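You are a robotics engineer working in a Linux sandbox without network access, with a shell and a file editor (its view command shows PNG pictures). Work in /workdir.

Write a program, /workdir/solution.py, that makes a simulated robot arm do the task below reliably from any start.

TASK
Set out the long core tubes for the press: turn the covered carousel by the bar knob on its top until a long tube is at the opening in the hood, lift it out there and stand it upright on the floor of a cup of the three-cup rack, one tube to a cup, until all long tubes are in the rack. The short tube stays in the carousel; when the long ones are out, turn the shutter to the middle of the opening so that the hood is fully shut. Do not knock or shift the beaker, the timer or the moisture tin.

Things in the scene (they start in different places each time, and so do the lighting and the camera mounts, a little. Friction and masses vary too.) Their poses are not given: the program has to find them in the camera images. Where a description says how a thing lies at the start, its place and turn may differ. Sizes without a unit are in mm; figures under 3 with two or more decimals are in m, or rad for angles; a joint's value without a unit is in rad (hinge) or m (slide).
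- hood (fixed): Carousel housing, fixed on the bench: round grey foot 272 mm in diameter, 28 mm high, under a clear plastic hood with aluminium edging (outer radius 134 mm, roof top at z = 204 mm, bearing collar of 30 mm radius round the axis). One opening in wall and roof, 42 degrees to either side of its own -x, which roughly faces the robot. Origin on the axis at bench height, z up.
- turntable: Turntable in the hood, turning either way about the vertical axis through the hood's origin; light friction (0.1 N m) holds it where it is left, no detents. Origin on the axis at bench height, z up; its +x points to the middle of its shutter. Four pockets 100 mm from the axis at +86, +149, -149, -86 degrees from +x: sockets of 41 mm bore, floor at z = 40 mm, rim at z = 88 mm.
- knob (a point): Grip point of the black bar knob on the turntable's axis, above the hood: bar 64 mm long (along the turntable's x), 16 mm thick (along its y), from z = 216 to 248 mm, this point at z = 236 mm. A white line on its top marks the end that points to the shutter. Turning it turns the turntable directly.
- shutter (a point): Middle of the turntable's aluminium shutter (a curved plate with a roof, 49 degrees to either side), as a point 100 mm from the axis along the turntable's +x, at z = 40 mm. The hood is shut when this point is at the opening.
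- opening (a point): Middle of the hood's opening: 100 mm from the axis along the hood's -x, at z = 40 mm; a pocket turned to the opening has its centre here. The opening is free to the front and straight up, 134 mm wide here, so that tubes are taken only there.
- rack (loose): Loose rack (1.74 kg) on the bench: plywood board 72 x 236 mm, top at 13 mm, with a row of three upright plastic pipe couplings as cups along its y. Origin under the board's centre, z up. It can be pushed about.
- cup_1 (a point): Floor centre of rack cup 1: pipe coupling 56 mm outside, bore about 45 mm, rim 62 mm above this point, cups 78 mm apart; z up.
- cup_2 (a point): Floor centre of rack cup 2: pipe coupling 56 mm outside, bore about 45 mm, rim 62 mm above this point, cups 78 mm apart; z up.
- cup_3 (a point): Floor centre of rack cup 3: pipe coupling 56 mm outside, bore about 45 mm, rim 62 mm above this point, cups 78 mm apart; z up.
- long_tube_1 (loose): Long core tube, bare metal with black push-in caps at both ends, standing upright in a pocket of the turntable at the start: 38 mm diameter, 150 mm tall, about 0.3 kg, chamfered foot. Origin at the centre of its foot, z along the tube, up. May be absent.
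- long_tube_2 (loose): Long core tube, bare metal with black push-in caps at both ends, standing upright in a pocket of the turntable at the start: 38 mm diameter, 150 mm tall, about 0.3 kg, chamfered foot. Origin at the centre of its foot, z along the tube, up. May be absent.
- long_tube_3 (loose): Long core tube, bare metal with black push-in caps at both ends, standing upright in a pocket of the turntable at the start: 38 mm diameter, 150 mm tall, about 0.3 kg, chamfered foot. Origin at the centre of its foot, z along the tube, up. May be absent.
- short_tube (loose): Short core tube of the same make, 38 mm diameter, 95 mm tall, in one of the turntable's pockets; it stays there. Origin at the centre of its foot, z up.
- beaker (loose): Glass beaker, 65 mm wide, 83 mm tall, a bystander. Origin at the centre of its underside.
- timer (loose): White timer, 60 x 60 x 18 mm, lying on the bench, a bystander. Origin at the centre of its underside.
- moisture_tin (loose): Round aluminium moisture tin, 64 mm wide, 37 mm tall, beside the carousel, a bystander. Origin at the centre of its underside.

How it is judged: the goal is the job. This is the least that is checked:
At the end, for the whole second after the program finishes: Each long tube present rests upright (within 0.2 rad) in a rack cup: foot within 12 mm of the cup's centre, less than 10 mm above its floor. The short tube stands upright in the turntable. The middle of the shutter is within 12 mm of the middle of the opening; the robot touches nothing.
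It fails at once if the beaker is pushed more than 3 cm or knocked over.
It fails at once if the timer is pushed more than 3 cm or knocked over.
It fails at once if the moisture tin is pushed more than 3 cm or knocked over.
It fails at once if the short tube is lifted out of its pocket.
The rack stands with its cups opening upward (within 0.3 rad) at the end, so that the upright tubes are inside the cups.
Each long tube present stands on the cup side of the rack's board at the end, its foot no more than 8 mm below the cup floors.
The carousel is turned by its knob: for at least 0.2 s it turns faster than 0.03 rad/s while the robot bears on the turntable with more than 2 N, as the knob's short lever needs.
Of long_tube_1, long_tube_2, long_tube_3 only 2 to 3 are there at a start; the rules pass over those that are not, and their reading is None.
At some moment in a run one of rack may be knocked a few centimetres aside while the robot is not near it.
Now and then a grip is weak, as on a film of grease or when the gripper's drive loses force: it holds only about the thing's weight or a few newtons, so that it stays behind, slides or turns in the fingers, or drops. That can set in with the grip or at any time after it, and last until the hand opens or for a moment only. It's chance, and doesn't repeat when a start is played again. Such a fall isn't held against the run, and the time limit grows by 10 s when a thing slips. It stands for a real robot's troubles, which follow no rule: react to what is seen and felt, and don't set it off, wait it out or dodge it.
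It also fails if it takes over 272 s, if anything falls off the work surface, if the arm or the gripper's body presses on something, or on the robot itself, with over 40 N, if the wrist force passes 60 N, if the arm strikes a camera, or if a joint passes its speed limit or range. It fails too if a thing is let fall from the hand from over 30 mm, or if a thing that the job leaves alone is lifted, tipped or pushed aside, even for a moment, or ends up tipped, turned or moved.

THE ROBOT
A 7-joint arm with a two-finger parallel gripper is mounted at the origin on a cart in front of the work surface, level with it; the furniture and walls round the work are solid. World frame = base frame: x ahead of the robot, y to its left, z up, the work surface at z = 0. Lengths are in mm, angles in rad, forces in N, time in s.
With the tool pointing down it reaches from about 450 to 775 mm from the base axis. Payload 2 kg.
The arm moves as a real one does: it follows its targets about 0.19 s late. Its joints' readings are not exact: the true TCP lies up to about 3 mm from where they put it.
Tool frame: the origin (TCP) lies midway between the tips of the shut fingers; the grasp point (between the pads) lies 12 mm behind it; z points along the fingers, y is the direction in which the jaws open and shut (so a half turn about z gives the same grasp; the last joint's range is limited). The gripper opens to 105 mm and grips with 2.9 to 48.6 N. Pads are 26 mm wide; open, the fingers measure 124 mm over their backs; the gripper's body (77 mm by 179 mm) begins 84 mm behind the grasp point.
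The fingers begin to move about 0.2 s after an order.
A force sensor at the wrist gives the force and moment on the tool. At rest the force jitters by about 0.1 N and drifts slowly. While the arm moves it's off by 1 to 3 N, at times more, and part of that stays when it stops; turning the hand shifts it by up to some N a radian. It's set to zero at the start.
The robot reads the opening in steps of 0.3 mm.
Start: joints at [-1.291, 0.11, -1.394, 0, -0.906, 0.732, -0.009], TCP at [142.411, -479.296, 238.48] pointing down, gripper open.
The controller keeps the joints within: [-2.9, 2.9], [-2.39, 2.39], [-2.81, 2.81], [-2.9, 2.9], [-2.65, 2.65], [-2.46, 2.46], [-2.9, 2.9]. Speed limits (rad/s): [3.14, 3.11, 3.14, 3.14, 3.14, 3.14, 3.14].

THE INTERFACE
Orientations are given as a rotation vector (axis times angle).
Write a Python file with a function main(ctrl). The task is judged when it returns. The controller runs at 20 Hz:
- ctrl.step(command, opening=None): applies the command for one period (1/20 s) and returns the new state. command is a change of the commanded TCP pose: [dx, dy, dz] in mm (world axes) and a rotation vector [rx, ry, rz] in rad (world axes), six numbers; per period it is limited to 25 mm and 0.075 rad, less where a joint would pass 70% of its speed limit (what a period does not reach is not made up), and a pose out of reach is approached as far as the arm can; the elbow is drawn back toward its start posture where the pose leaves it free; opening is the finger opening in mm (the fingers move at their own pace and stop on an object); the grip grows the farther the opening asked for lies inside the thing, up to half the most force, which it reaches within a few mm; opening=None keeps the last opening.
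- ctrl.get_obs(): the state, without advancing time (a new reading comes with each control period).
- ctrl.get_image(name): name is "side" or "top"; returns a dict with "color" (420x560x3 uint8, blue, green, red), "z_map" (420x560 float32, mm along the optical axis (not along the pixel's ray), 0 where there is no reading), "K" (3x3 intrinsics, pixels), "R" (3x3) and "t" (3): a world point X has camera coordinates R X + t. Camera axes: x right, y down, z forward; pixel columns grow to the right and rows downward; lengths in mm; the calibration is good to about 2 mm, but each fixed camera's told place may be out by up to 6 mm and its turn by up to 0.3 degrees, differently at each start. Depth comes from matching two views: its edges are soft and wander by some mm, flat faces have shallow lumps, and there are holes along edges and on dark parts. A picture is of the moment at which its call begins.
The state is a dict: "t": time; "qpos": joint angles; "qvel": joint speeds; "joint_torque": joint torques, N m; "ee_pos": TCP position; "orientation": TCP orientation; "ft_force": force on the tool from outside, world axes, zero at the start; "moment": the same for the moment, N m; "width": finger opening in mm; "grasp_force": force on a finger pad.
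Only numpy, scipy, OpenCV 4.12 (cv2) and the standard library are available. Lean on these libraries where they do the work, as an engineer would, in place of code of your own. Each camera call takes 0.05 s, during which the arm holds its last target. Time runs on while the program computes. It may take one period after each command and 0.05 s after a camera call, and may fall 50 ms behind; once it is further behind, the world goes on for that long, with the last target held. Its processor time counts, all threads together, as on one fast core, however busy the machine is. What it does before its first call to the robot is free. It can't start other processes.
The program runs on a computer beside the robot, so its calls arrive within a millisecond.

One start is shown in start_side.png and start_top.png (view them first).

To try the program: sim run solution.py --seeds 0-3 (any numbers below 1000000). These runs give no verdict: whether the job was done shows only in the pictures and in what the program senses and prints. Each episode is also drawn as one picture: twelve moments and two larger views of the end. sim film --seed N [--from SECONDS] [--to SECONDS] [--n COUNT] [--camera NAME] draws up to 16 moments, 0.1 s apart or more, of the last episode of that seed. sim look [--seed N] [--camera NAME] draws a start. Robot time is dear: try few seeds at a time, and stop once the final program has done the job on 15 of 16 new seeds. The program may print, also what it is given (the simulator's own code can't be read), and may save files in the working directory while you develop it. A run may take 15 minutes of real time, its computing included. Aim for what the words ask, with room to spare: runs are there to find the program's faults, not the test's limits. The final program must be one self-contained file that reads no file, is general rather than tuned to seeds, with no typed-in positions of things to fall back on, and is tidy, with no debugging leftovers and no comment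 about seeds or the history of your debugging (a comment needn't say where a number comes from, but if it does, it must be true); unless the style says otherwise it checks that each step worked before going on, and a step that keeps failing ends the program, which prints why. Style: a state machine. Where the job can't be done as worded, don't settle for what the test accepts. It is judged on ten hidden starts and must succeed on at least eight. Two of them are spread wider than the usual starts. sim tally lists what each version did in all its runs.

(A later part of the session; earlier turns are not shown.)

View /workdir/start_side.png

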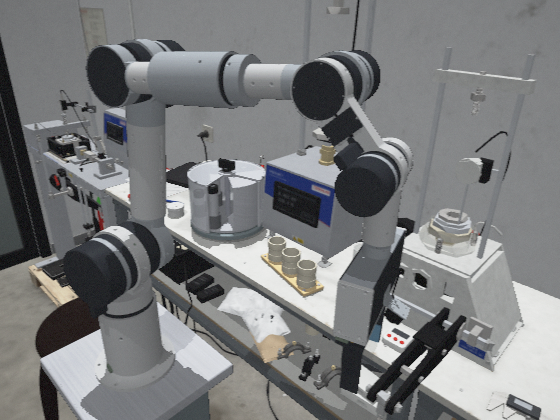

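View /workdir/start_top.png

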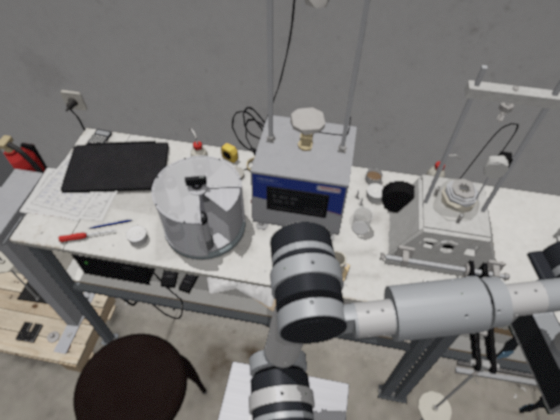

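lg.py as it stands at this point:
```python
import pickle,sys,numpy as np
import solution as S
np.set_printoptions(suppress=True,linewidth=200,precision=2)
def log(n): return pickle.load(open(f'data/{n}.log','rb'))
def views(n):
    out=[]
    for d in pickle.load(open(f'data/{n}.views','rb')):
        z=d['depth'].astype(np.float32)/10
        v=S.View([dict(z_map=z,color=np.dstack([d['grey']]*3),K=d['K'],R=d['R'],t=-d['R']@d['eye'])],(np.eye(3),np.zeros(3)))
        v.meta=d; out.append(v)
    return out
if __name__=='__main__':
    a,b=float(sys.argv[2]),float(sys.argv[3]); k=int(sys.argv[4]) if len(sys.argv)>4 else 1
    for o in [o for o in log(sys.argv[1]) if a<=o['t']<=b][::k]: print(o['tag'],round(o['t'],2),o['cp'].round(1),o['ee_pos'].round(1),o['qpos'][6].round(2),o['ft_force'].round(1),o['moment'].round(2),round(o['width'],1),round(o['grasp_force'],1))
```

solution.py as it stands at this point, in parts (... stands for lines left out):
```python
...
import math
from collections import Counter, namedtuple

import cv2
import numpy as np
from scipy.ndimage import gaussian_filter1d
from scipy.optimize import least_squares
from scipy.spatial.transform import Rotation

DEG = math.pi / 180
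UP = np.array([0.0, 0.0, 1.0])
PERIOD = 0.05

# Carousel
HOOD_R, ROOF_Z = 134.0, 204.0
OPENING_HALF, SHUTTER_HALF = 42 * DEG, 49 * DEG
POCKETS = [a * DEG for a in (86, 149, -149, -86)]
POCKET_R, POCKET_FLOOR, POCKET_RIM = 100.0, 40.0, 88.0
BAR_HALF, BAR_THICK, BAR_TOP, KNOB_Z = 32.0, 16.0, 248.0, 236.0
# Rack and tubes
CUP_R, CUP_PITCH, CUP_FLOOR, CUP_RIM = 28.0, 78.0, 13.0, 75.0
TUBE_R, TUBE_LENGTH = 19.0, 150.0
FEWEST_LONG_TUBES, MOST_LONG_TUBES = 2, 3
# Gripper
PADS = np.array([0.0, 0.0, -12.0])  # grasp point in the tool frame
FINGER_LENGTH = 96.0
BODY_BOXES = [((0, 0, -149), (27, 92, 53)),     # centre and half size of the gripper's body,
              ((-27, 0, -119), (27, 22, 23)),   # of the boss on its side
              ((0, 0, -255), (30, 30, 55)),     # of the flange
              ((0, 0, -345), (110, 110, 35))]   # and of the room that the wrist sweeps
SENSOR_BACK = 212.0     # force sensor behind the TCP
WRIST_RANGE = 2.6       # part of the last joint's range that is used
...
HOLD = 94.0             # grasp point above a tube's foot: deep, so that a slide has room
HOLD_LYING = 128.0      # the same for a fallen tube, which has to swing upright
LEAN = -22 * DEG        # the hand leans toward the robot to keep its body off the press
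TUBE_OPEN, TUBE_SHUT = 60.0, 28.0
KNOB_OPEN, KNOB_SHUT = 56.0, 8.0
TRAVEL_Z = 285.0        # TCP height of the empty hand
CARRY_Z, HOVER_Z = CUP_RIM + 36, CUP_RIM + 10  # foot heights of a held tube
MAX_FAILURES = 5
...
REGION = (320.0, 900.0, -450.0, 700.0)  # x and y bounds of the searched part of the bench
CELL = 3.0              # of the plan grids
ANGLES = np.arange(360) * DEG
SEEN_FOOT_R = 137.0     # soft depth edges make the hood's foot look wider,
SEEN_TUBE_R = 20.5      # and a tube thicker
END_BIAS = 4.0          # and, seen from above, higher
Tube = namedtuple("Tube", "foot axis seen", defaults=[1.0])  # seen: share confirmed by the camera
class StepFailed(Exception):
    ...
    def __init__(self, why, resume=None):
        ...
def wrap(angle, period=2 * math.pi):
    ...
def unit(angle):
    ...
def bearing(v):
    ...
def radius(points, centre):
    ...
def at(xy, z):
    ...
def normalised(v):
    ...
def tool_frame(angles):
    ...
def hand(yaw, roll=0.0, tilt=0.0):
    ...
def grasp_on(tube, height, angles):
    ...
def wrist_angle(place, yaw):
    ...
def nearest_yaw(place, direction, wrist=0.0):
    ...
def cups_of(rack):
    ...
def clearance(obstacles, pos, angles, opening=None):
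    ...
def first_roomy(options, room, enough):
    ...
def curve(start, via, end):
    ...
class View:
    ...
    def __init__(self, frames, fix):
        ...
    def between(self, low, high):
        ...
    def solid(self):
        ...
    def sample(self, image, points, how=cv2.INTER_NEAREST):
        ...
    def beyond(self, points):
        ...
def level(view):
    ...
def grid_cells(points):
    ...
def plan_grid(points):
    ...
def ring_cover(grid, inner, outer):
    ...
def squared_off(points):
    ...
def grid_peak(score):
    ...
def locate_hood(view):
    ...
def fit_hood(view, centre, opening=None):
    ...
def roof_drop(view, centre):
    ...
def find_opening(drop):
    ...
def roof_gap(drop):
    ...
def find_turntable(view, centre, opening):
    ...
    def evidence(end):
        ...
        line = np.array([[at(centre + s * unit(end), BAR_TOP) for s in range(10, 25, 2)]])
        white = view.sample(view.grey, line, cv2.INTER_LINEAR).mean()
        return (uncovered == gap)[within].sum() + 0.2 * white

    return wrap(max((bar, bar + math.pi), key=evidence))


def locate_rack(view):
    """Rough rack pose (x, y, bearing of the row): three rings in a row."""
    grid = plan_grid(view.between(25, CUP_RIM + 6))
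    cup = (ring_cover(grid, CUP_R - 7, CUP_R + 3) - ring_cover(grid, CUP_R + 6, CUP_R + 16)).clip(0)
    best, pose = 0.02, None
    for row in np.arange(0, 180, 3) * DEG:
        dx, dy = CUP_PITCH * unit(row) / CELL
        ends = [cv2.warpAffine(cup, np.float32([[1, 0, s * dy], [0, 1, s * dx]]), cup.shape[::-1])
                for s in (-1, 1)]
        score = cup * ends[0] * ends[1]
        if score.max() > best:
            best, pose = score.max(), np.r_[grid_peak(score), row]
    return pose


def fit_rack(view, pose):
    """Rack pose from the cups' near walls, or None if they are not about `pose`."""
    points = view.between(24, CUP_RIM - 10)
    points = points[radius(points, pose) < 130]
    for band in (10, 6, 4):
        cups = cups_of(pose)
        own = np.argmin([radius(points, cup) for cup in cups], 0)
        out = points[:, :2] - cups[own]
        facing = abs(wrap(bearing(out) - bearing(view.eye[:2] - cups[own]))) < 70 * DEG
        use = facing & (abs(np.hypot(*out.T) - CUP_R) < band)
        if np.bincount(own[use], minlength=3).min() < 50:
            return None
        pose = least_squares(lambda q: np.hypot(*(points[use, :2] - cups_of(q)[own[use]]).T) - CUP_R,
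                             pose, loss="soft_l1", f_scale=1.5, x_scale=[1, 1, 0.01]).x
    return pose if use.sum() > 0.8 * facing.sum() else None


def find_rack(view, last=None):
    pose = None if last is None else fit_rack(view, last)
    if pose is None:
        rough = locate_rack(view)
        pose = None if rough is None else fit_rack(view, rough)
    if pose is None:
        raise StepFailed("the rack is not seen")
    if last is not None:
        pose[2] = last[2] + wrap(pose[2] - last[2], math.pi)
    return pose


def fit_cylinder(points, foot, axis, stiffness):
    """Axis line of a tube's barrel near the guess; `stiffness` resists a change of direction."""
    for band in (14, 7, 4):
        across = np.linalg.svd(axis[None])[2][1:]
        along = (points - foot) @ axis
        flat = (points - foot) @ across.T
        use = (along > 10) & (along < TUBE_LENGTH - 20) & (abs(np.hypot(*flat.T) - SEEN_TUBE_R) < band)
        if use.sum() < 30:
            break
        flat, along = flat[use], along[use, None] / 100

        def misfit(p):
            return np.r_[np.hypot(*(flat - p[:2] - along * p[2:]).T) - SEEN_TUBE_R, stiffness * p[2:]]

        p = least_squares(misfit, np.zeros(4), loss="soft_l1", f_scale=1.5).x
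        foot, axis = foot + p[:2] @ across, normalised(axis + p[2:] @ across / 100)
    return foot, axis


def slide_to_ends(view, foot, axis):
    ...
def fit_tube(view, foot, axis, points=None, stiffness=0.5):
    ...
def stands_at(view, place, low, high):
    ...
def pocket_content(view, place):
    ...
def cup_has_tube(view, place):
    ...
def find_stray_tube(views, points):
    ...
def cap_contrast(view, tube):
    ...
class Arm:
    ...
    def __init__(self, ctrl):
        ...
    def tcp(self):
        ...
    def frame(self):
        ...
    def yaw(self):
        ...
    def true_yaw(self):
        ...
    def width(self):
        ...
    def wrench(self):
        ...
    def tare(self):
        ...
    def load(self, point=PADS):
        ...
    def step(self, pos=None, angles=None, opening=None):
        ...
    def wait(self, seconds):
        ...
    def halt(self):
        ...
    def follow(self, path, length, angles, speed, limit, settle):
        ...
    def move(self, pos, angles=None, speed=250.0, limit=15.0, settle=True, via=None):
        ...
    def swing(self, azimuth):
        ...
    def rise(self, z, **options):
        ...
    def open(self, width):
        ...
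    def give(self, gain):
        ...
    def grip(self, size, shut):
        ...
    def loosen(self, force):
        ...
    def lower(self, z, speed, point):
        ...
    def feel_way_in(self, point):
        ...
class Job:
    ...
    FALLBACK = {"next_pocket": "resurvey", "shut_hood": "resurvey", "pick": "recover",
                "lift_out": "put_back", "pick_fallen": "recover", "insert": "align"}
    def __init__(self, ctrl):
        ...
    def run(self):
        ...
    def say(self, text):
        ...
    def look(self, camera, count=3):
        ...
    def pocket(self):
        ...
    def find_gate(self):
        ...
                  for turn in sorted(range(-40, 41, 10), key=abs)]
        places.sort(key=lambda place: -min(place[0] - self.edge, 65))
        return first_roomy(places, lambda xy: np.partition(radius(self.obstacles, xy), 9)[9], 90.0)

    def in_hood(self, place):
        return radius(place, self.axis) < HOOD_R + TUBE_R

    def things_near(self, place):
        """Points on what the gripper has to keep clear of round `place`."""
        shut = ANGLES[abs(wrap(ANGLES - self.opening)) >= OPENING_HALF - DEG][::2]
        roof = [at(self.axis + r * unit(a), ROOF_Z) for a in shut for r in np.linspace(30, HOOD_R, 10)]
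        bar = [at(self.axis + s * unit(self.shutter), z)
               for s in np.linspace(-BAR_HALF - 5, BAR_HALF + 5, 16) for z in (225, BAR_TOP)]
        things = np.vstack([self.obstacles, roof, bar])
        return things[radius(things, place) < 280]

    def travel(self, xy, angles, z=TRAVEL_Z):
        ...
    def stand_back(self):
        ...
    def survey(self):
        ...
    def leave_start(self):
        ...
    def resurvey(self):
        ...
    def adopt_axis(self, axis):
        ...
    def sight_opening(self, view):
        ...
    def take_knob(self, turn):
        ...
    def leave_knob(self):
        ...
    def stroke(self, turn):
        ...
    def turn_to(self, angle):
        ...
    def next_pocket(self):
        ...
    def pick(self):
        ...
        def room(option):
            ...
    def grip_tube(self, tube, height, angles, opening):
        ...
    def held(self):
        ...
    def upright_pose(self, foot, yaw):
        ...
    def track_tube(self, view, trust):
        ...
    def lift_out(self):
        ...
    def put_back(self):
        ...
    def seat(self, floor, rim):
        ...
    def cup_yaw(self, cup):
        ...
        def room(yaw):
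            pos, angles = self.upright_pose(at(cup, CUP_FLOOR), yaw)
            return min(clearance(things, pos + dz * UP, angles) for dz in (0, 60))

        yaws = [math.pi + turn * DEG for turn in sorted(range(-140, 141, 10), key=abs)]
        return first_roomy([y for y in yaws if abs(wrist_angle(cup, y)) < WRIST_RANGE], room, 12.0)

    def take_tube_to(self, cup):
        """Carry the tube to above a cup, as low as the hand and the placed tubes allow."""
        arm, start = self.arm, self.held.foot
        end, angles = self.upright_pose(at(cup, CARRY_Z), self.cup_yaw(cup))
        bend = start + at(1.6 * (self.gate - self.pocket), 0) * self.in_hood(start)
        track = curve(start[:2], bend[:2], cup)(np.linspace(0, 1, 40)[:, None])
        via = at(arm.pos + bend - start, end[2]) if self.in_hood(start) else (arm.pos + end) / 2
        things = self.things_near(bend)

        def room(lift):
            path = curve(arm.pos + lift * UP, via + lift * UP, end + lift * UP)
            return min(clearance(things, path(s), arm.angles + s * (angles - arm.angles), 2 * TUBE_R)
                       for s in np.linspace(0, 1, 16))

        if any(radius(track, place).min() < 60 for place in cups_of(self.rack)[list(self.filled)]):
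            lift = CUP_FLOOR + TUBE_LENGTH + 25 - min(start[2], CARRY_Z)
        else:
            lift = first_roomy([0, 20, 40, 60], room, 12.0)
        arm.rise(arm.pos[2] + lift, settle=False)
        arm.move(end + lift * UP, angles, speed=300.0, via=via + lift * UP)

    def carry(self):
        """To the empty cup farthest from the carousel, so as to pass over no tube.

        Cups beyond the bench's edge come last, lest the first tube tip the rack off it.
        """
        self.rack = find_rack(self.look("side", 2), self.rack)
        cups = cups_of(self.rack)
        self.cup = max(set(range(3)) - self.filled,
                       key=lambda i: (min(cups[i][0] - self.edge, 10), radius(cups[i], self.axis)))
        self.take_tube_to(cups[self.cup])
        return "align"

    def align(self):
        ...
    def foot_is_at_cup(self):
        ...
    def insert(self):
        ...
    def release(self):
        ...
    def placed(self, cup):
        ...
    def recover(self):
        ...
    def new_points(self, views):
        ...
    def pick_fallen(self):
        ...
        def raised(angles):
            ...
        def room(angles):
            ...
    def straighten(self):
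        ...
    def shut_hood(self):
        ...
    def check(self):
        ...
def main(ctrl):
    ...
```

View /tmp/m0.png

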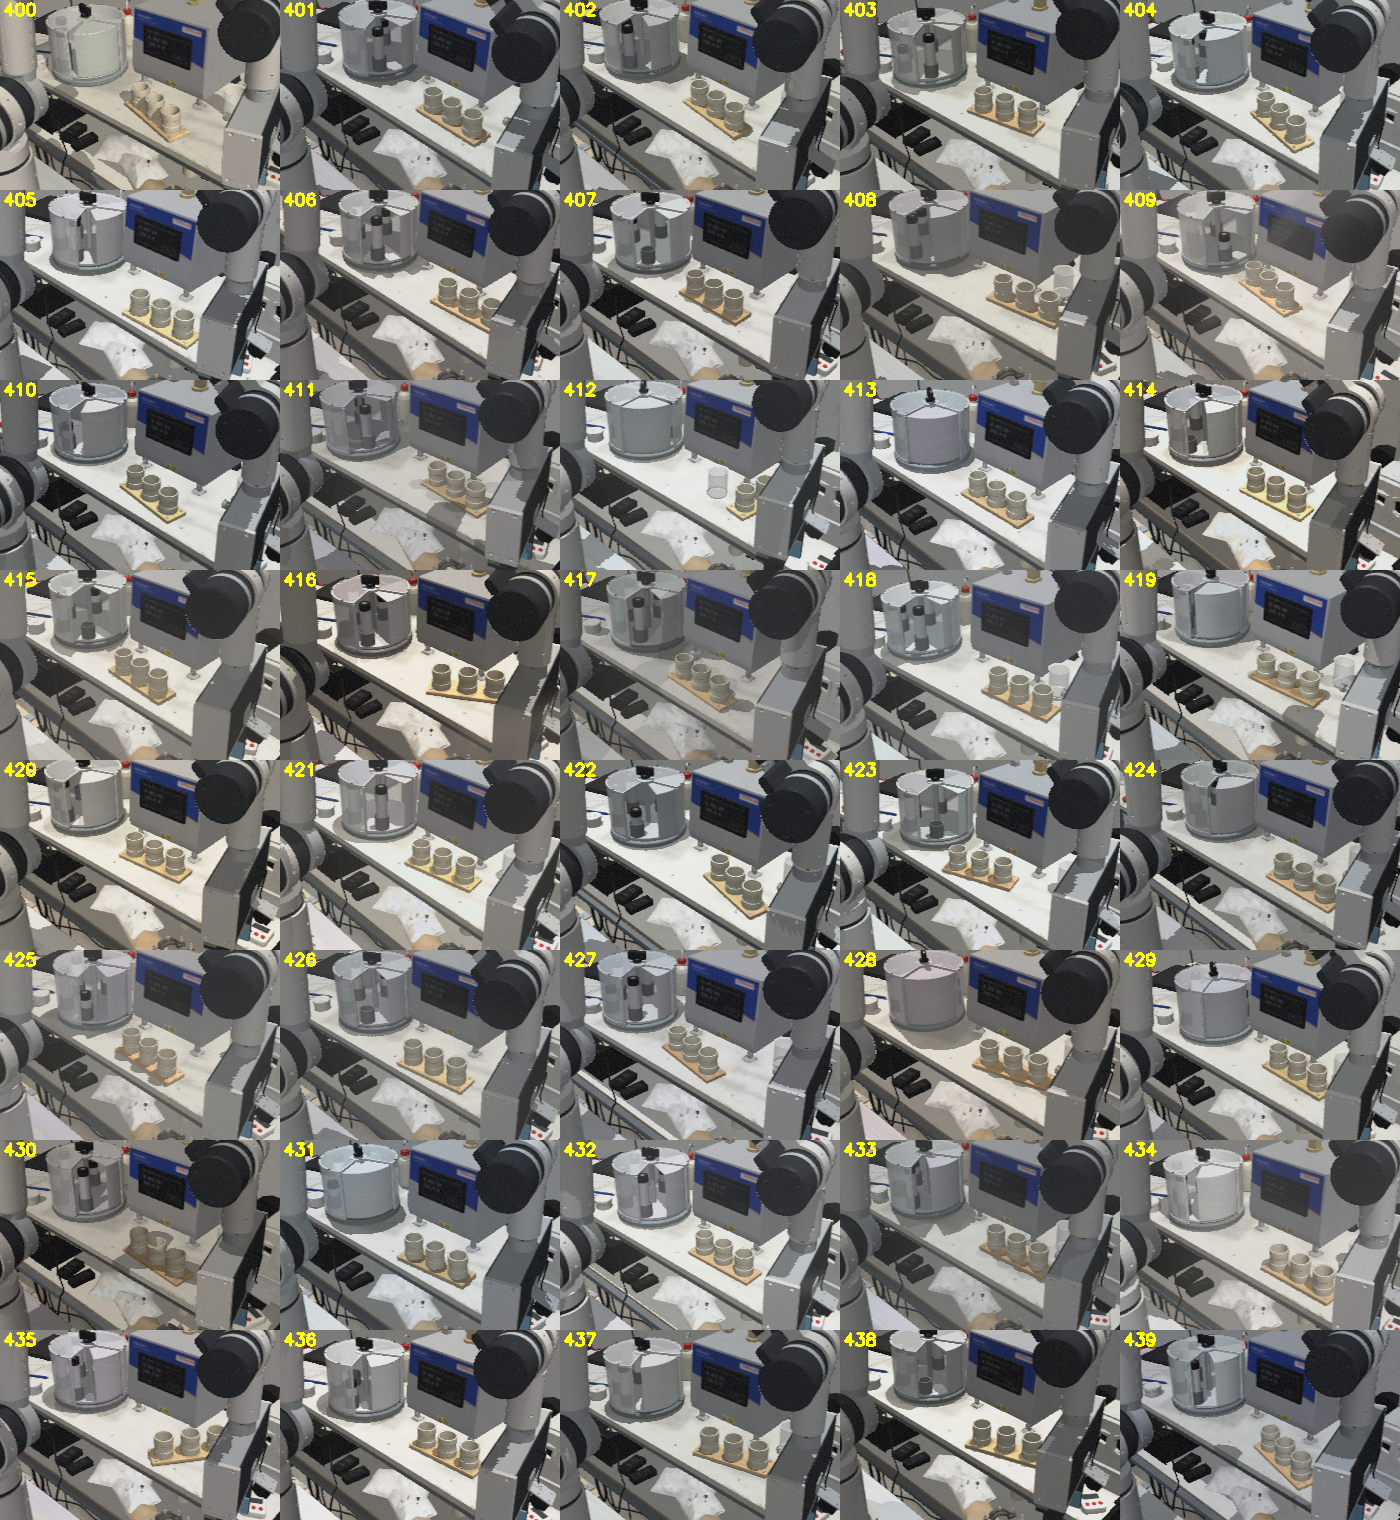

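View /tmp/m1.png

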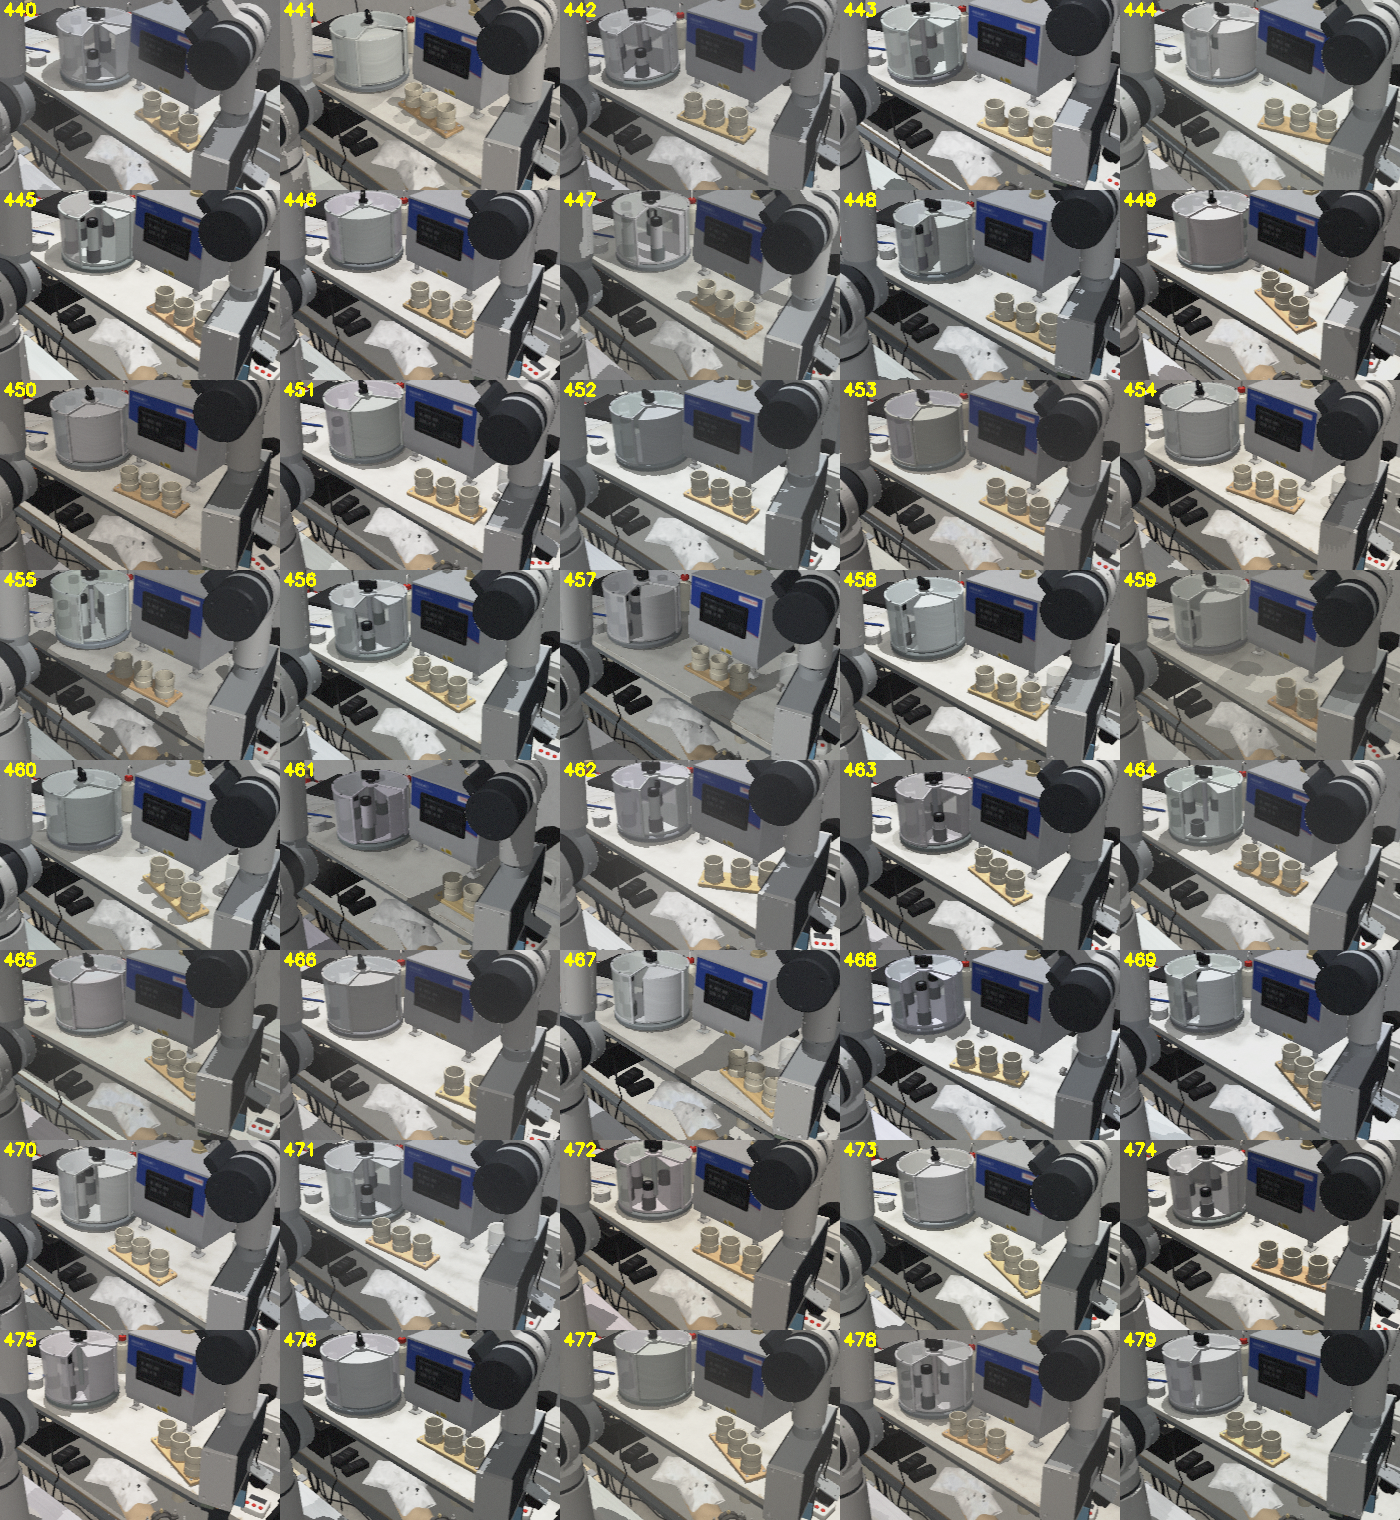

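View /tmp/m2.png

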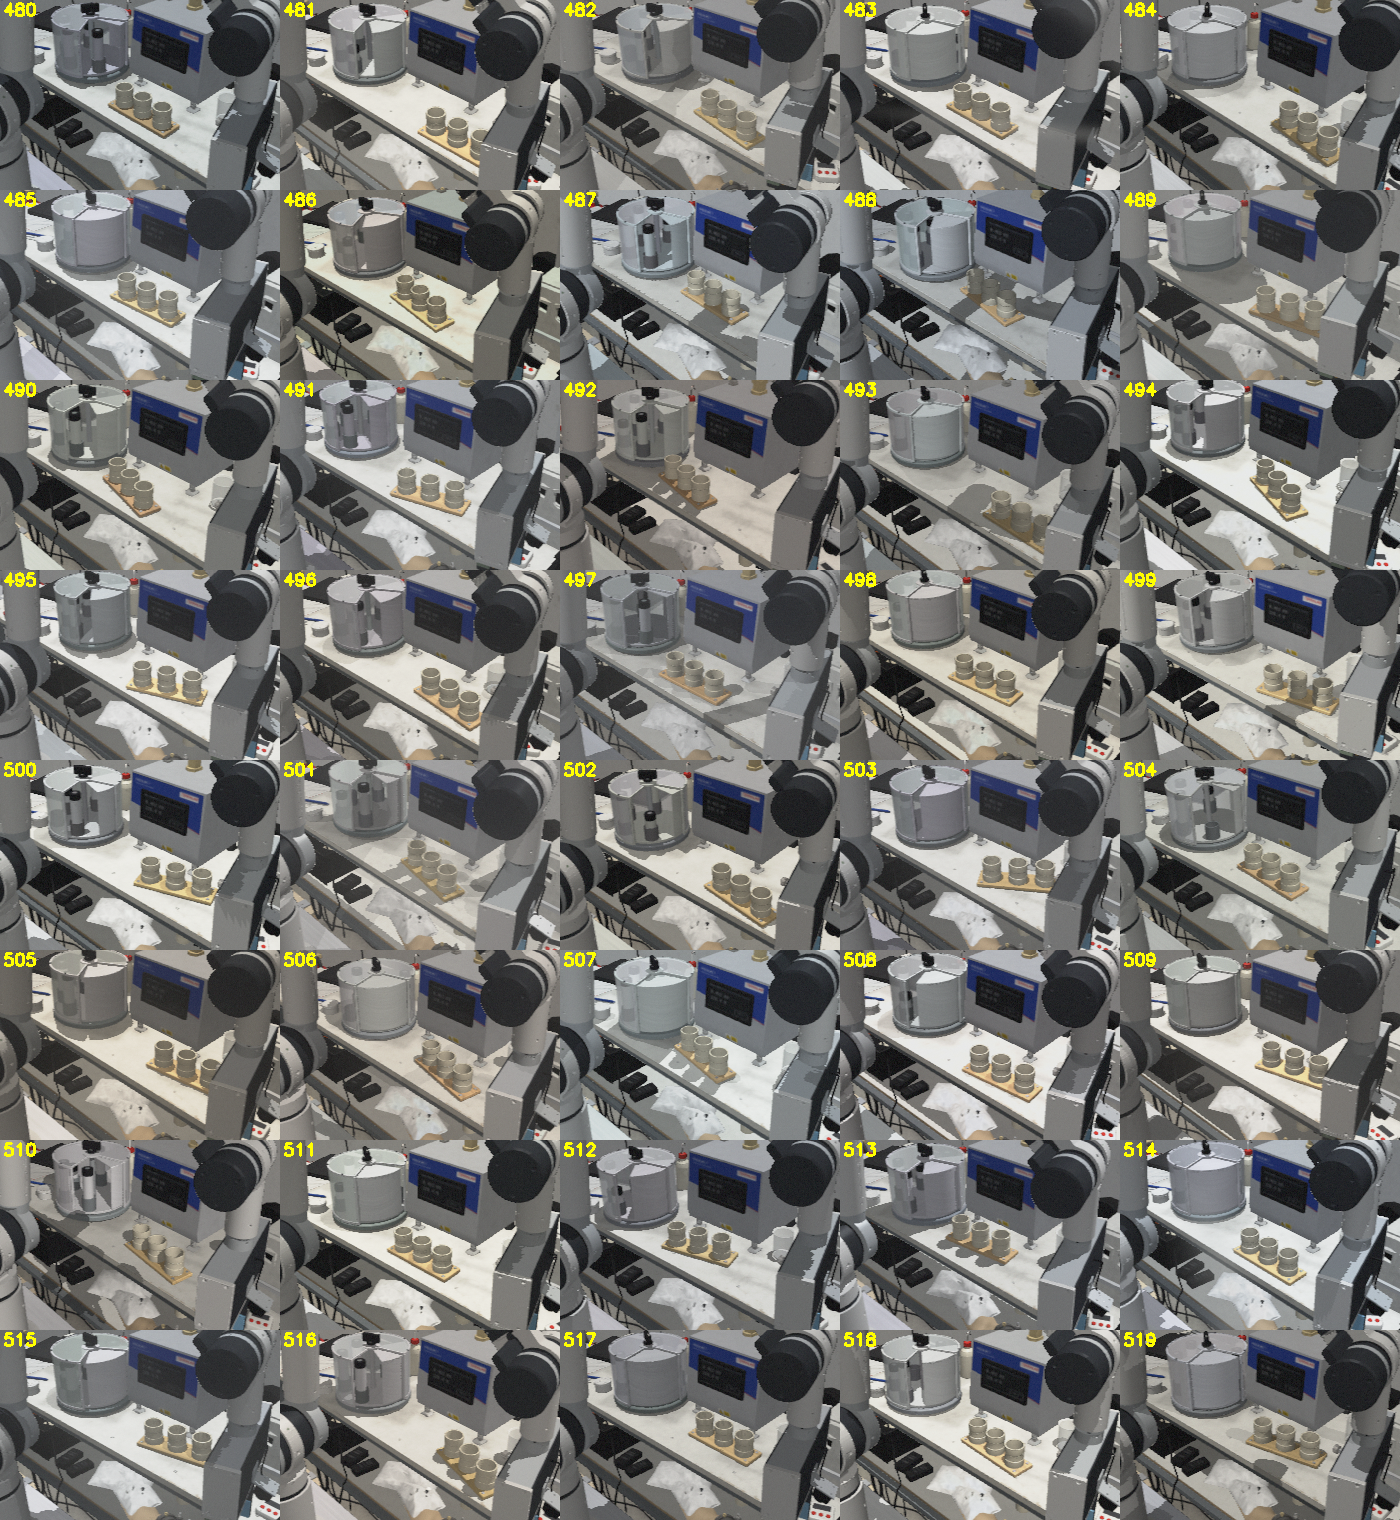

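```bash
cd /workdir && cat > rk.py <<'E'
from lg import *
from solution import *
import glob,os
names=[os.path.basename(f)[:-6] for f in sorted(glob.glob('data/*.views'))]
rows=[];store=[]
for n in names:
    try: vs=views(n)
    except Exception as e: continue
    last=None
    for v in vs:
        if v.meta['cam']!='side' or v.meta['tag'] not in('carry','align','insert','release','check'): continue
        try: last=find_rack(v,last)
        except StepFailed: print(n,v.meta['tag'],round(v.meta['t'],1),'none'); continue
        cups=cups_of(last)
        p=v.between(24,65); p=p[radius(p,last)<130]
        own=np.argmin([radius(p,c) for c in cups],0); out=p[:,:2]-cups[own]; r=np.hypot(*out.T)
        a=abs(wrap(bearing(out)-bearing(v.eye[:2]-cups[own])))
        near=(a<70*DEG); use=near&(abs(r-28)<4)
        far=(a>130*DEG)&(abs(r-22)<7)
        rows.append([last[2]/DEG,*np.sort(np.bincount(own[use],minlength=3)),use.sum()/near.sum(),far.sum(),np.median(r[far]) if far.sum()>20 else np.nan,r[far].std() if far.sum()>20 else np.nan])
rows=np.array(rows);print(len(rows))
print(np.nanpercentile(rows,[0,2,10,50,90,100],axis=0))
E
python3 rk.py 2>&1 | tail -40
```

```text
r07c2 align 29.1 none
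r07c2 align 29.6 none
r07c2 align 30.2 none
r07c2 align 30.7 none
r07c2 align 31.3 none
r140f align 26.7 none
r1d6d carry 25.9 none
r1d6d carry 26.3 none
r1d6d carry 26.8 none
r1d6d carry 27.3 none
r1d6d carry 27.7 none
r89d8 carry 49.4 none
r89d8 carry 49.9 none
r89d8 carry 50.3 none
162
[[ 67.73 112.   150.   169.     0.92   0.    20.09   1.51]
 [ 67.77 115.44 153.22 173.22   0.93   0.    21.63   1.65]
 [ 76.81 147.2  164.   195.1    0.94  43.1   21.96   1.78]
 [ 89.59 175.   198.5  218.     0.97 103.5   22.67   2.18]
 [105.61 200.9  224.   246.     0.99 178.    23.57   2.59]
 [109.97 234.   244.   266.     1.   226.    24.48   3.02]]
```

```bash
cd /workdir && cp solution.py solution_v56.py && python3 - <<'E'
s=open('solution.py').read()
s=s.replace("CUP_R, CUP_PITCH, CUP_FLOOR, CUP_RIM = 28.0, 78.0, 13.0, 75.0","CUP_R, BORE_R, CUP_PITCH, CUP_FLOOR, CUP_RIM = 28.0, 22.5, 78.0, 13.0, 75.0")
a=s.index("def fit_rack("); b=s.index("def find_rack(")
s=s[:a]+'''def fit_rack(view, pose):
    """Rack pose from the cups' walls, or None if they are not about `pose`; one cup may be hidden."""
    points = view.between(24, CUP_RIM - 10)
    points = points[radius(points, pose) < 130]
    for band in (10, 6, 4, 4):
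        cups = cups_of(pose)
        own = np.argmin([radius(points, cup) for cup in cups], 0)
        out = points[:, :2] - cups[own]
        side = abs(wrap(bearing(out) - bearing(view.eye[:2] - cups[own])))
        outside, inside = side < 70 * DEG, side > 130 * DEG
        want = np.where(outside, CUP_R, BORE_R)
        use = (outside | inside) & (abs(np.hypot(*out.T) - want) < band)
        if np.median(np.bincount(own[use], minlength=3)) < 30:
            return None

        def misfit(q):
            return np.hypot(*(points[use, :2] - cups_of(q)[own[use]]).T) - want[use]

        pose = least_squares(misfit, pose, loss="soft_l1", f_scale=1.5, x_scale=[1, 1, 0.01]).x
    return None if any(sees_past_cup(view, cup) for cup in cups_of(pose)) else pose


def sees_past_cup(view, place):
    """Whether the camera looks through where the near or the far wall of a cup would be."""
    toward = bearing(view.eye[:2] - place)
    walls = [[at(place + r * unit(toward + a * DEG), CUP_RIM - 17) for a in range(-40, 41, 10)]
             for r in (CUP_R, -BORE_R)]
    return (view.beyond(np.array(walls)) > 9).mean(1).max() > 0.3


'''+s[b:]
s=s.replace('''    def things_near(self, place):
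        """Points on what the gripper has to keep clear of round `place`."""''','''    def things_near(self, *places):
        """Points on what the gripper has to keep clear of round `places`."""''')
s=s.replace("return things[radius(things, place) < 280]","return things[np.min([radius(things, place) for place in places], 0) < 280]")
s=s.replace("return min(clearance(things, pos + dz * UP, angles) for dz in (0, 60))","return min(clearance(things, pos + dz * UP, angles, TUBE_OPEN) for dz in (0, 60))")
a=s.index("    def take_tube_to("); b=s.index("    def carry(")
s=s[:a]+'''    def height_to_pass(self, track):
        """Foot height at which a held tube clears all that stands along a track."""
        tops = [CUP_FLOOR + TUBE_LENGTH for place in cups_of(self.rack)[list(self.filled)]
                if radius(track, place).min() < 60]
        gaps = KDTree(track).query(self.obstacles[:, :2], distance_upper_bound=TUBE_R + 12)[0]
        tops += list(np.sort(self.obstacles[np.isfinite(gaps), 2])[:-9])  # less stray points
        return max(tops, default=0.0) + 25

    def take_tube_to(self, cup):
        """Carry the tube to above a cup, as low as there is room for it and for the hand."""
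        arm, start = self.arm, self.held.foot
        end, angles = self.upright_pose(at(cup, CARRY_Z), self.cup_yaw(cup))
        lead = 1.6 * (self.gate - self.pocket) if self.in_hood(start) else (cup - start[:2]) / 2
        track = curve(start[:2], start[:2] + lead, cup)(np.linspace(0, 1, 60)[:, None])
        things = self.things_near(start[:2] + lead, cup)

        def way(height):
            """Start, bend and end of the hand's path with the tube's foot at `height`."""
            z = end[2] + height - CARRY_Z
            first = arm.pos + max(height - start[2], 0) * UP
            return first, at(first[:2] + lead, z), at(end, z)

        def room(height):
            path = curve(*way(height))
            return min(clearance(things, path(s), arm.angles + s * (angles - arm.angles), 2 * TUBE_R)
                       for s in np.linspace(0, 1, 20))

        lowest = max(CARRY_Z, self.height_to_pass(track))
        first, via, last = way(first_roomy(lowest + np.arange(0, 81, 20), room, 12.0))
        arm.rise(first[2], settle=False)
        arm.move(last, angles, speed=300.0, via=via)

'''+s[b:]
s=s.replace("from scipy.spatial.transform import Rotation","from scipy.spatial import KDTree\nfrom scipy.spatial.transform import Rotation")
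open('solution.py','w').write(s)
E
cat > rk2.py <<'E'
from lg import *
import solution as S, solution_v56 as O
from solution import *
import glob,os,time
rng=np.random.default_rng(0)
names=[os.path.basename(f)[:-6] for f in sorted(glob.glob('data/*.views'))]
d=[];wrong=0;tot=0;none=0;found=0
for n in names:
    vs=views(n); last=None
    for v in vs:
        if v.meta['cam']!='side' or v.meta['tag'] not in('carry','align','insert','release','check'): continue
        try: old=O.find_rack(v,last)
        except O.StepFailed: old=None
        try: new=find_rack(v,last)
        except StepFailed: new=None
        if old is None or new is None: print(n,v.meta['tag'],round(v.meta['t'],1),old,new)
        if new is None: continue
        last=new
        if old is not None: d.append((cups_of(new)-cups_of(old))[1].tolist()+[np.abs(cups_of(new)-cups_of(old)).max()])
        for k in range(12):
            g=new+np.r_[rng.uniform(3,95)*unit(rng.uniform(0,7)),rng.normal(0,.1)]
            if k==0: g=new+np.r_[78*unit(new[2]),0]
            if k==1: g=new-np.r_[78*unit(new[2]),0]
            tot+=1
            try: r=find_rack(v,g)
            except StepFailed: none+=1; continue
            e=np.abs(cups_of(r)-cups_of(new)).max()
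            if e>1.5: wrong+=1; print('  wrong',n,v.meta['tag'],(g-new),r-new,round(e,1))
print(np.percentile(d,[0,10,50,90,100],axis=0),tot,wrong,none)
E
python3 rk2.py 2>&1 | tail -70
```

```text
  wrong r01e1 release [25.18 -1.67 -0.08] [ 6.42 -0.67 -0.07] 12.2
r07c2 align 29.1 None None
r07c2 align 29.6 None None
r07c2 align 30.2 None None
r07c2 align 30.7 None None
r07c2 align 31.3 None None
r140f align 26.7 None [492.3  -26.03   1.5 ]
r1d6d carry 25.9 None [ 528.73 -163.72    0.1 ]
  wrong r1d6d carry [11.03 12.65 -0.05] [ 0.22  2.61 -0.03] 4.7
r1d6d carry 26.3 None [ 529.16 -164.4     0.1 ]
r1d6d carry 26.8 None [ 529.15 -163.75    0.1 ]
r1d6d carry 27.3 None [ 529.23 -164.04    0.1 ]
r1d6d carry 27.7 None [ 529.15 -164.01    0.1 ]
  wrong r2785 carry [-4.27 26.41 -0.04] [-2.32 11.87 -0.02] 12.3
  wrong r3487443 release [21.49  4.43 -0.08] [11.75 -1.45 -0.15] 23.4
  wrong r485f align [32.37 10.17  0.2 ] [20.34 13.61  0.32] 42.2
  wrong r4cc3 insert [ -3.96 -18.36  -0.05] [ 0.55 -2.7  -0.  ] 2.7
  wrong r64b0 align [42.39 37.5   0.  ] [35.91 33.07 -0.  ] 36.1
  wrong r70fd carry [13.97  3.12  0.24] [10.1  -1.6   0.12] 19.7
  wrong r70fd align [37.92 35.68 -0.05] [33.07 36.78 -0.01] 36.9
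  wrong r70fd align [ 26.13 -13.24  -0.07] [11.79 -7.57 -0.04] 15.1
r89d8 carry 49.4 None None
r89d8 carry 49.9 None None
r89d8 carry 50.3 None None
  wrong rb7dd carry [15.16  4.79  0.15] [12.59 -0.3   0.15] 24.6
  wrong rb7dd carry [41.63 13.68 -0.09] [43.07 19.73 -0.04] 45.9
  wrong rb7dd align [47.15 30.43  0.09] [43.26 23.36  0.02] 44.5
  wrong rdcf3 align [ -5.33 -16.5   -0.11] [ 0.86 -4.7  -0.  ] 4.7
  wrong rdcf3 align [-11.24 -12.28  -0.1 ] [ 0.33 -3.67 -0.  ] 3.8
  wrong rdcf3 carry [19.53 -4.06 -0.12] [ 1.92 -0.83 -0.03] 4.0
  wrong rf015 carry [-12.01  -9.27  -0.04] [-0.83 -0.24 -0.01] 1.8
[[-0.21 -0.19  0.  ]
 [-0.07 -0.07  0.03]
 [ 0.01  0.03  0.16]
 [ 0.15  0.26  0.38]
 [ 0.33  0.62  0.67]] 2016 17 0
```

```bash
cd /workdir && python3 - <<'E'
s=open('solution.py').read()
s=s.replace('''    """Rack pose from the cups' walls, or None if they are not about `pose`; one cup may be hidden."""''','''    """Rack pose near `pose` from the cups' walls, and how many points bear it out.

    One cup may be hidden, but none may be missing.
    """''')
s=s.replace('''        if np.median(np.bincount(own[use], minlength=3)) < 30:
            return None
''','''        if np.median(np.bincount(own[use], minlength=3)) < 30:
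            return pose, 0
''')
s=s.replace("    return None if any(sees_past_cup(view, cup) for cup in cups_of(pose)) else pose\n","    return pose, 0 if any(sees_past_cup(view, cup) for cup in cups_of(pose)) else use.sum()\n")
a=s.index("def find_rack("); b=s.index("def fit_cylinder(")
s=s[:a]+'''def find_rack(view, last=None):
    """The better of the fits from where the rack last was and from a fresh search."""
    fits = [fit_rack(view, guess) for guess in (last, locate_rack(view)) if guess is not None]
    pose, support = max(fits, key=lambda fit: fit[1], default=(None, 0))
    if support < 150:
        raise StepFailed("the rack is not seen")
    if last is not None:
        pose[2] = last[2] + wrap(pose[2] - last[2], math.pi)
    return pose


'''+s[b:]
open('solution.py','w').write(s)
E
python3 rk2.py 2>&1 | tail -40
cat > syn.py <<'E'
from lg import *
from solution import *
import cv2,time
v0=[v for v in views('r6fc3') if v.meta['cam']=='side'][1]
K,R,eye=v0.K,v0.R,v0.eye
vv,uu=np.indices((420,560)); D=np.dstack([uu,vv,np.ones_like(uu)])@np.linalg.inv(K).T@R
def cyl(c,r,z0,z1,cap=None):
    o=eye[:2]-c; a=(D[...,:2]**2).sum(2); b=D[...,:2]@o; q=b*b-a*(o@o-r*r); out=np.full(a.shape,np.inf)
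    for sg in(-1,1):
        t=(-b+sg*np.sqrt(np.where(q>0,q,np.nan)))/a; z=eye[2]+t*D[...,2]
        out=np.where((z>z0)&(z<z1),np.minimum(out,t),out)
    if cap is not None:
        t=(z1-eye[2])/D[...,2]; rr=radius(eye+t[...,None]*D,c); out=np.where((rr<r)&(rr>=cap)&(t>0),np.minimum(out,t),out)
    return out
rng=np.random.default_rng(1)
def render(pose,filled,hover):
    z=-eye[2]/D[...,2]; z[z<0]=3000
    for i,c in enumerate(cups_of(pose)):
        z=np.minimum(z,cyl(c,28,0,75,22.5)); z=np.minimum(z,cyl(c,22.5,0,75))
        if i in filled: z=np.minimum(z,cyl(c,19,13,163,0))
        if hover and i==hover[0]: z=np.minimum(z,cyl(c,19,hover[1],hover[1]+150,0)); z=np.minimum(z,cyl(c,36,hover[1]+85,hover[1]+200,0))
    z=cv2.GaussianBlur(z.astype(np.float32),(0,0),0.9)+cv2.GaussianBlur(rng.normal(0,6,z.shape).astype(np.float32),(0,0),2)
    return View([dict(z_map=z,color=np.zeros((420,560,3),np.uint8),K=K,R=R,t=-R@eye)],(np.eye(3),np.zeros(3)))
for row in (90,70,62,55,48,43):
    pose=np.array([490,0,row*DEG]); res=[]
    for filled,hover in (((),None),((),(0,111)),((),(0,13)),((0,),(1,111)),((0,),(1,13)),((0,1),None),((0,1),(2,111)),((0,1),(2,85)),((0,1),(2,13)),((0,1,2),None)):
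        v=render(pose,filled,hover); o=''
        for last in (pose+[1,1,.01],pose+[40,-30,.1]):
            try: o+=f'{np.abs(cups_of(find_rack(v,last))-cups_of(pose)).max():.1f}/'
            except StepFailed: o+='X/'
        if hover is None and filled: o+=str(sum(cup_has_tube(v,c) for c in cups_of(pose)))
        res.append(o)
    print(row,res)
t=time.process_time(); find_rack(v0,find_rack(v0)); print((time.process_time()-t)/2)
E
python3 syn.py 2>&1 | grep -v Warn
```

```text
r07c2 align 29.1 None None
r07c2 align 29.6 None None
r07c2 align 30.2 None None
r07c2 align 30.7 None None
r07c2 align 31.3 None None
r140f align 26.7 None [492.3  -26.03   1.5 ]
r1d6d carry 25.9 None [ 528.73 -163.72    0.1 ]
r1d6d carry 26.3 None [ 529.16 -164.4     0.1 ]
r1d6d carry 26.8 None [ 529.15 -163.75    0.1 ]
r1d6d carry 27.3 None [ 529.23 -164.04    0.1 ]
r1d6d carry 27.7 None [ 529.15 -164.01    0.1 ]
r89d8 carry 49.4 None None
r89d8 carry 49.9 None None
r89d8 carry 50.3 None None
[[-0.21 -0.19  0.  ]
 [-0.07 -0.07  0.03]
 [ 0.01  0.03  0.16]
 [ 0.15  0.26  0.38]
 [ 0.33  0.62  0.67]] 2016 0 0
90 ['0.2/0.2/', '0.6/0.6/', '0.8/0.8/', '0.3/0.3/', '0.5/0.5/', '0.2/0.2/2', '0.5/0.5/', '0.7/0.7/', '0.4/0.4/', '0.4/0.4/3']
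70 ['0.5/0.5/', '0.4/0.4/', '0.3/0.3/', '1.1/1.1/', '0.9/X/', '0.8/0.8/2', '0.6/0.6/', '0.6/X/', '0.8/0.8/', '1.2/1.2/3']
62 ['0.3/0.3/', '0.3/0.3/', '1.0/X/', '0.9/X/', '1.2/X/', '0.6/X/2', '0.4/X/', '0.8/X/', '0.8/X/', '0.6/X/3']
55 ['0.4/0.4/', '0.5/X/', '0.3/X/', '0.7/X/', '0.5/X/', '0.6/X/2', '0.5/X/', '0.6/X/', '0.8/X/', '0.6/X/3']
48 ['0.5/0.5/', 'X/X/', 'X/X/', 'X/X/', 'X/X/', 'X/X/2', 'X/X/', 'X/X/', 'X/X/', 'X/X/3']
43 ['0.3/0.3/', 'X/X/', 'X/X/', 'X/X/', 'X/X/', 'X/X/2', 'X/X/', 'X/X/', 'X/X/', 'X/X/3']
0.08344085150000069
```

```bash
cd /workdir && python3 - <<'E'
s=open('solution.py').read()
a=s.index("def locate_rack("); b=s.index("def fit_rack(")
s=s[:a]+'''def locate_rack(view):
    """Rough rack pose (x, y, bearing of the row): three rings in a row, or failing that, two."""
    grid = plan_grid(view.between(25, CUP_RIM + 6))
    cup = (ring_cover(grid, CUP_R - 7, CUP_R + 3) - ring_cover(grid, CUP_R + 6, CUP_R + 16)).clip(0)
    best, pose = -1.0, None
    for row in np.arange(0, 180, 3) * DEG:
        dx, dy = CUP_PITCH * unit(row) / CELL
        ends = [cv2.warpAffine(cup, np.float32([[1, 0, s * dy], [0, 1, s * dx]]), cup.shape[::-1])
                for s in (-1, 1)]
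        score = cup * (ends[0] + 0.05) * (ends[1] + 0.05)
        if score.max() > best:
            best, pose = score.max(), np.r_[grid_peak(score), row]
    return pose


'''+s[b:]
s=s.replace('''    """The better of the fits from where the rack last was and from a fresh search."""
    fits = [fit_rack(view, guess) for guess in (last, locate_rack(view)) if guess is not None]
    pose, support = max(fits, key=lambda fit: fit[1], default=(None, 0))
''','''    """The best of the fits from where the rack last was and from a search, which may be a cup out."""
    rough = locate_rack(view)
    guesses = [at(cup, rough[2]) for cup in cups_of(rough)] + ([] if last is None else [last])
    pose, support = max((fit_rack(view, guess) for guess in guesses), key=lambda fit: fit[1])
''')
open('solution.py','w').write(s)
E
python3 syn.py 2>&1 | grep -v Warn; sed -i 's/range(12)/range(4)/' rk2.py; python3 rk2.py 2>&1 | tail -30
```

```text
90 ['0.2/0.2/', '0.6/0.6/', '0.8/0.8/', '0.3/0.3/', '0.5/0.5/', '0.2/0.2/2', '0.5/0.5/', '0.7/0.7/', '0.4/0.4/', '0.4/0.4/3']
70 ['0.5/0.5/', '0.4/0.4/', '0.3/0.3/', '1.1/1.1/', '0.9/0.9/', '0.8/0.8/2', '0.6/0.6/', '0.6/0.6/', '0.8/0.8/', '1.2/1.2/3']
62 ['0.3/0.3/', '0.3/0.3/', '1.0/1.0/', '0.9/0.9/', '1.2/1.2/', '0.6/0.6/2', '0.4/0.4/', '0.8/0.8/', '0.8/0.8/', '0.6/0.6/3']
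55 ['0.4/0.4/', '0.5/0.5/', '0.3/0.3/', '0.7/0.7/', '0.5/0.5/', '0.6/0.6/2', '0.5/0.5/', '0.6/0.6/', '0.8/0.8/', '0.6/0.6/3']
48 ['0.5/0.5/', 'X/X/', 'X/X/', 'X/X/', 'X/X/', 'X/X/2', 'X/X/', 'X/X/', 'X/X/', 'X/X/3']
43 ['0.3/0.3/', 'X/X/', 'X/X/', 'X/X/', 'X/X/', 'X/X/2', 'X/X/', 'X/X/', 'X/X/', 'X/X/3']
0.10347870250000035
r07c2 align 29.1 None None
r07c2 align 29.6 None None
r07c2 align 30.2 None None
r07c2 align 30.7 None None
r07c2 align 31.3 None None
r140f align 26.7 None [492.34 -26.13   1.5 ]
r1d6d carry 25.9 None [ 528.73 -163.72    0.1 ]
r1d6d carry 26.3 None [ 529.16 -164.4     0.1 ]
r1d6d carry 26.8 None [ 529.15 -163.75    0.1 ]
r1d6d carry 27.3 None [ 529.23 -164.04    0.1 ]
r1d6d carry 27.7 None [ 529.15 -164.01    0.1 ]
r89d8 carry 49.4 None None
r89d8 carry 49.9 None None
r89d8 carry 50.3 None None
[[-0.21 -0.19  0.  ]
 [-0.07 -0.07  0.03]
 [ 0.01  0.03  0.16]
 [ 0.15  0.26  0.38]
 [ 0.33  0.62  0.67]] 672 0 0
```

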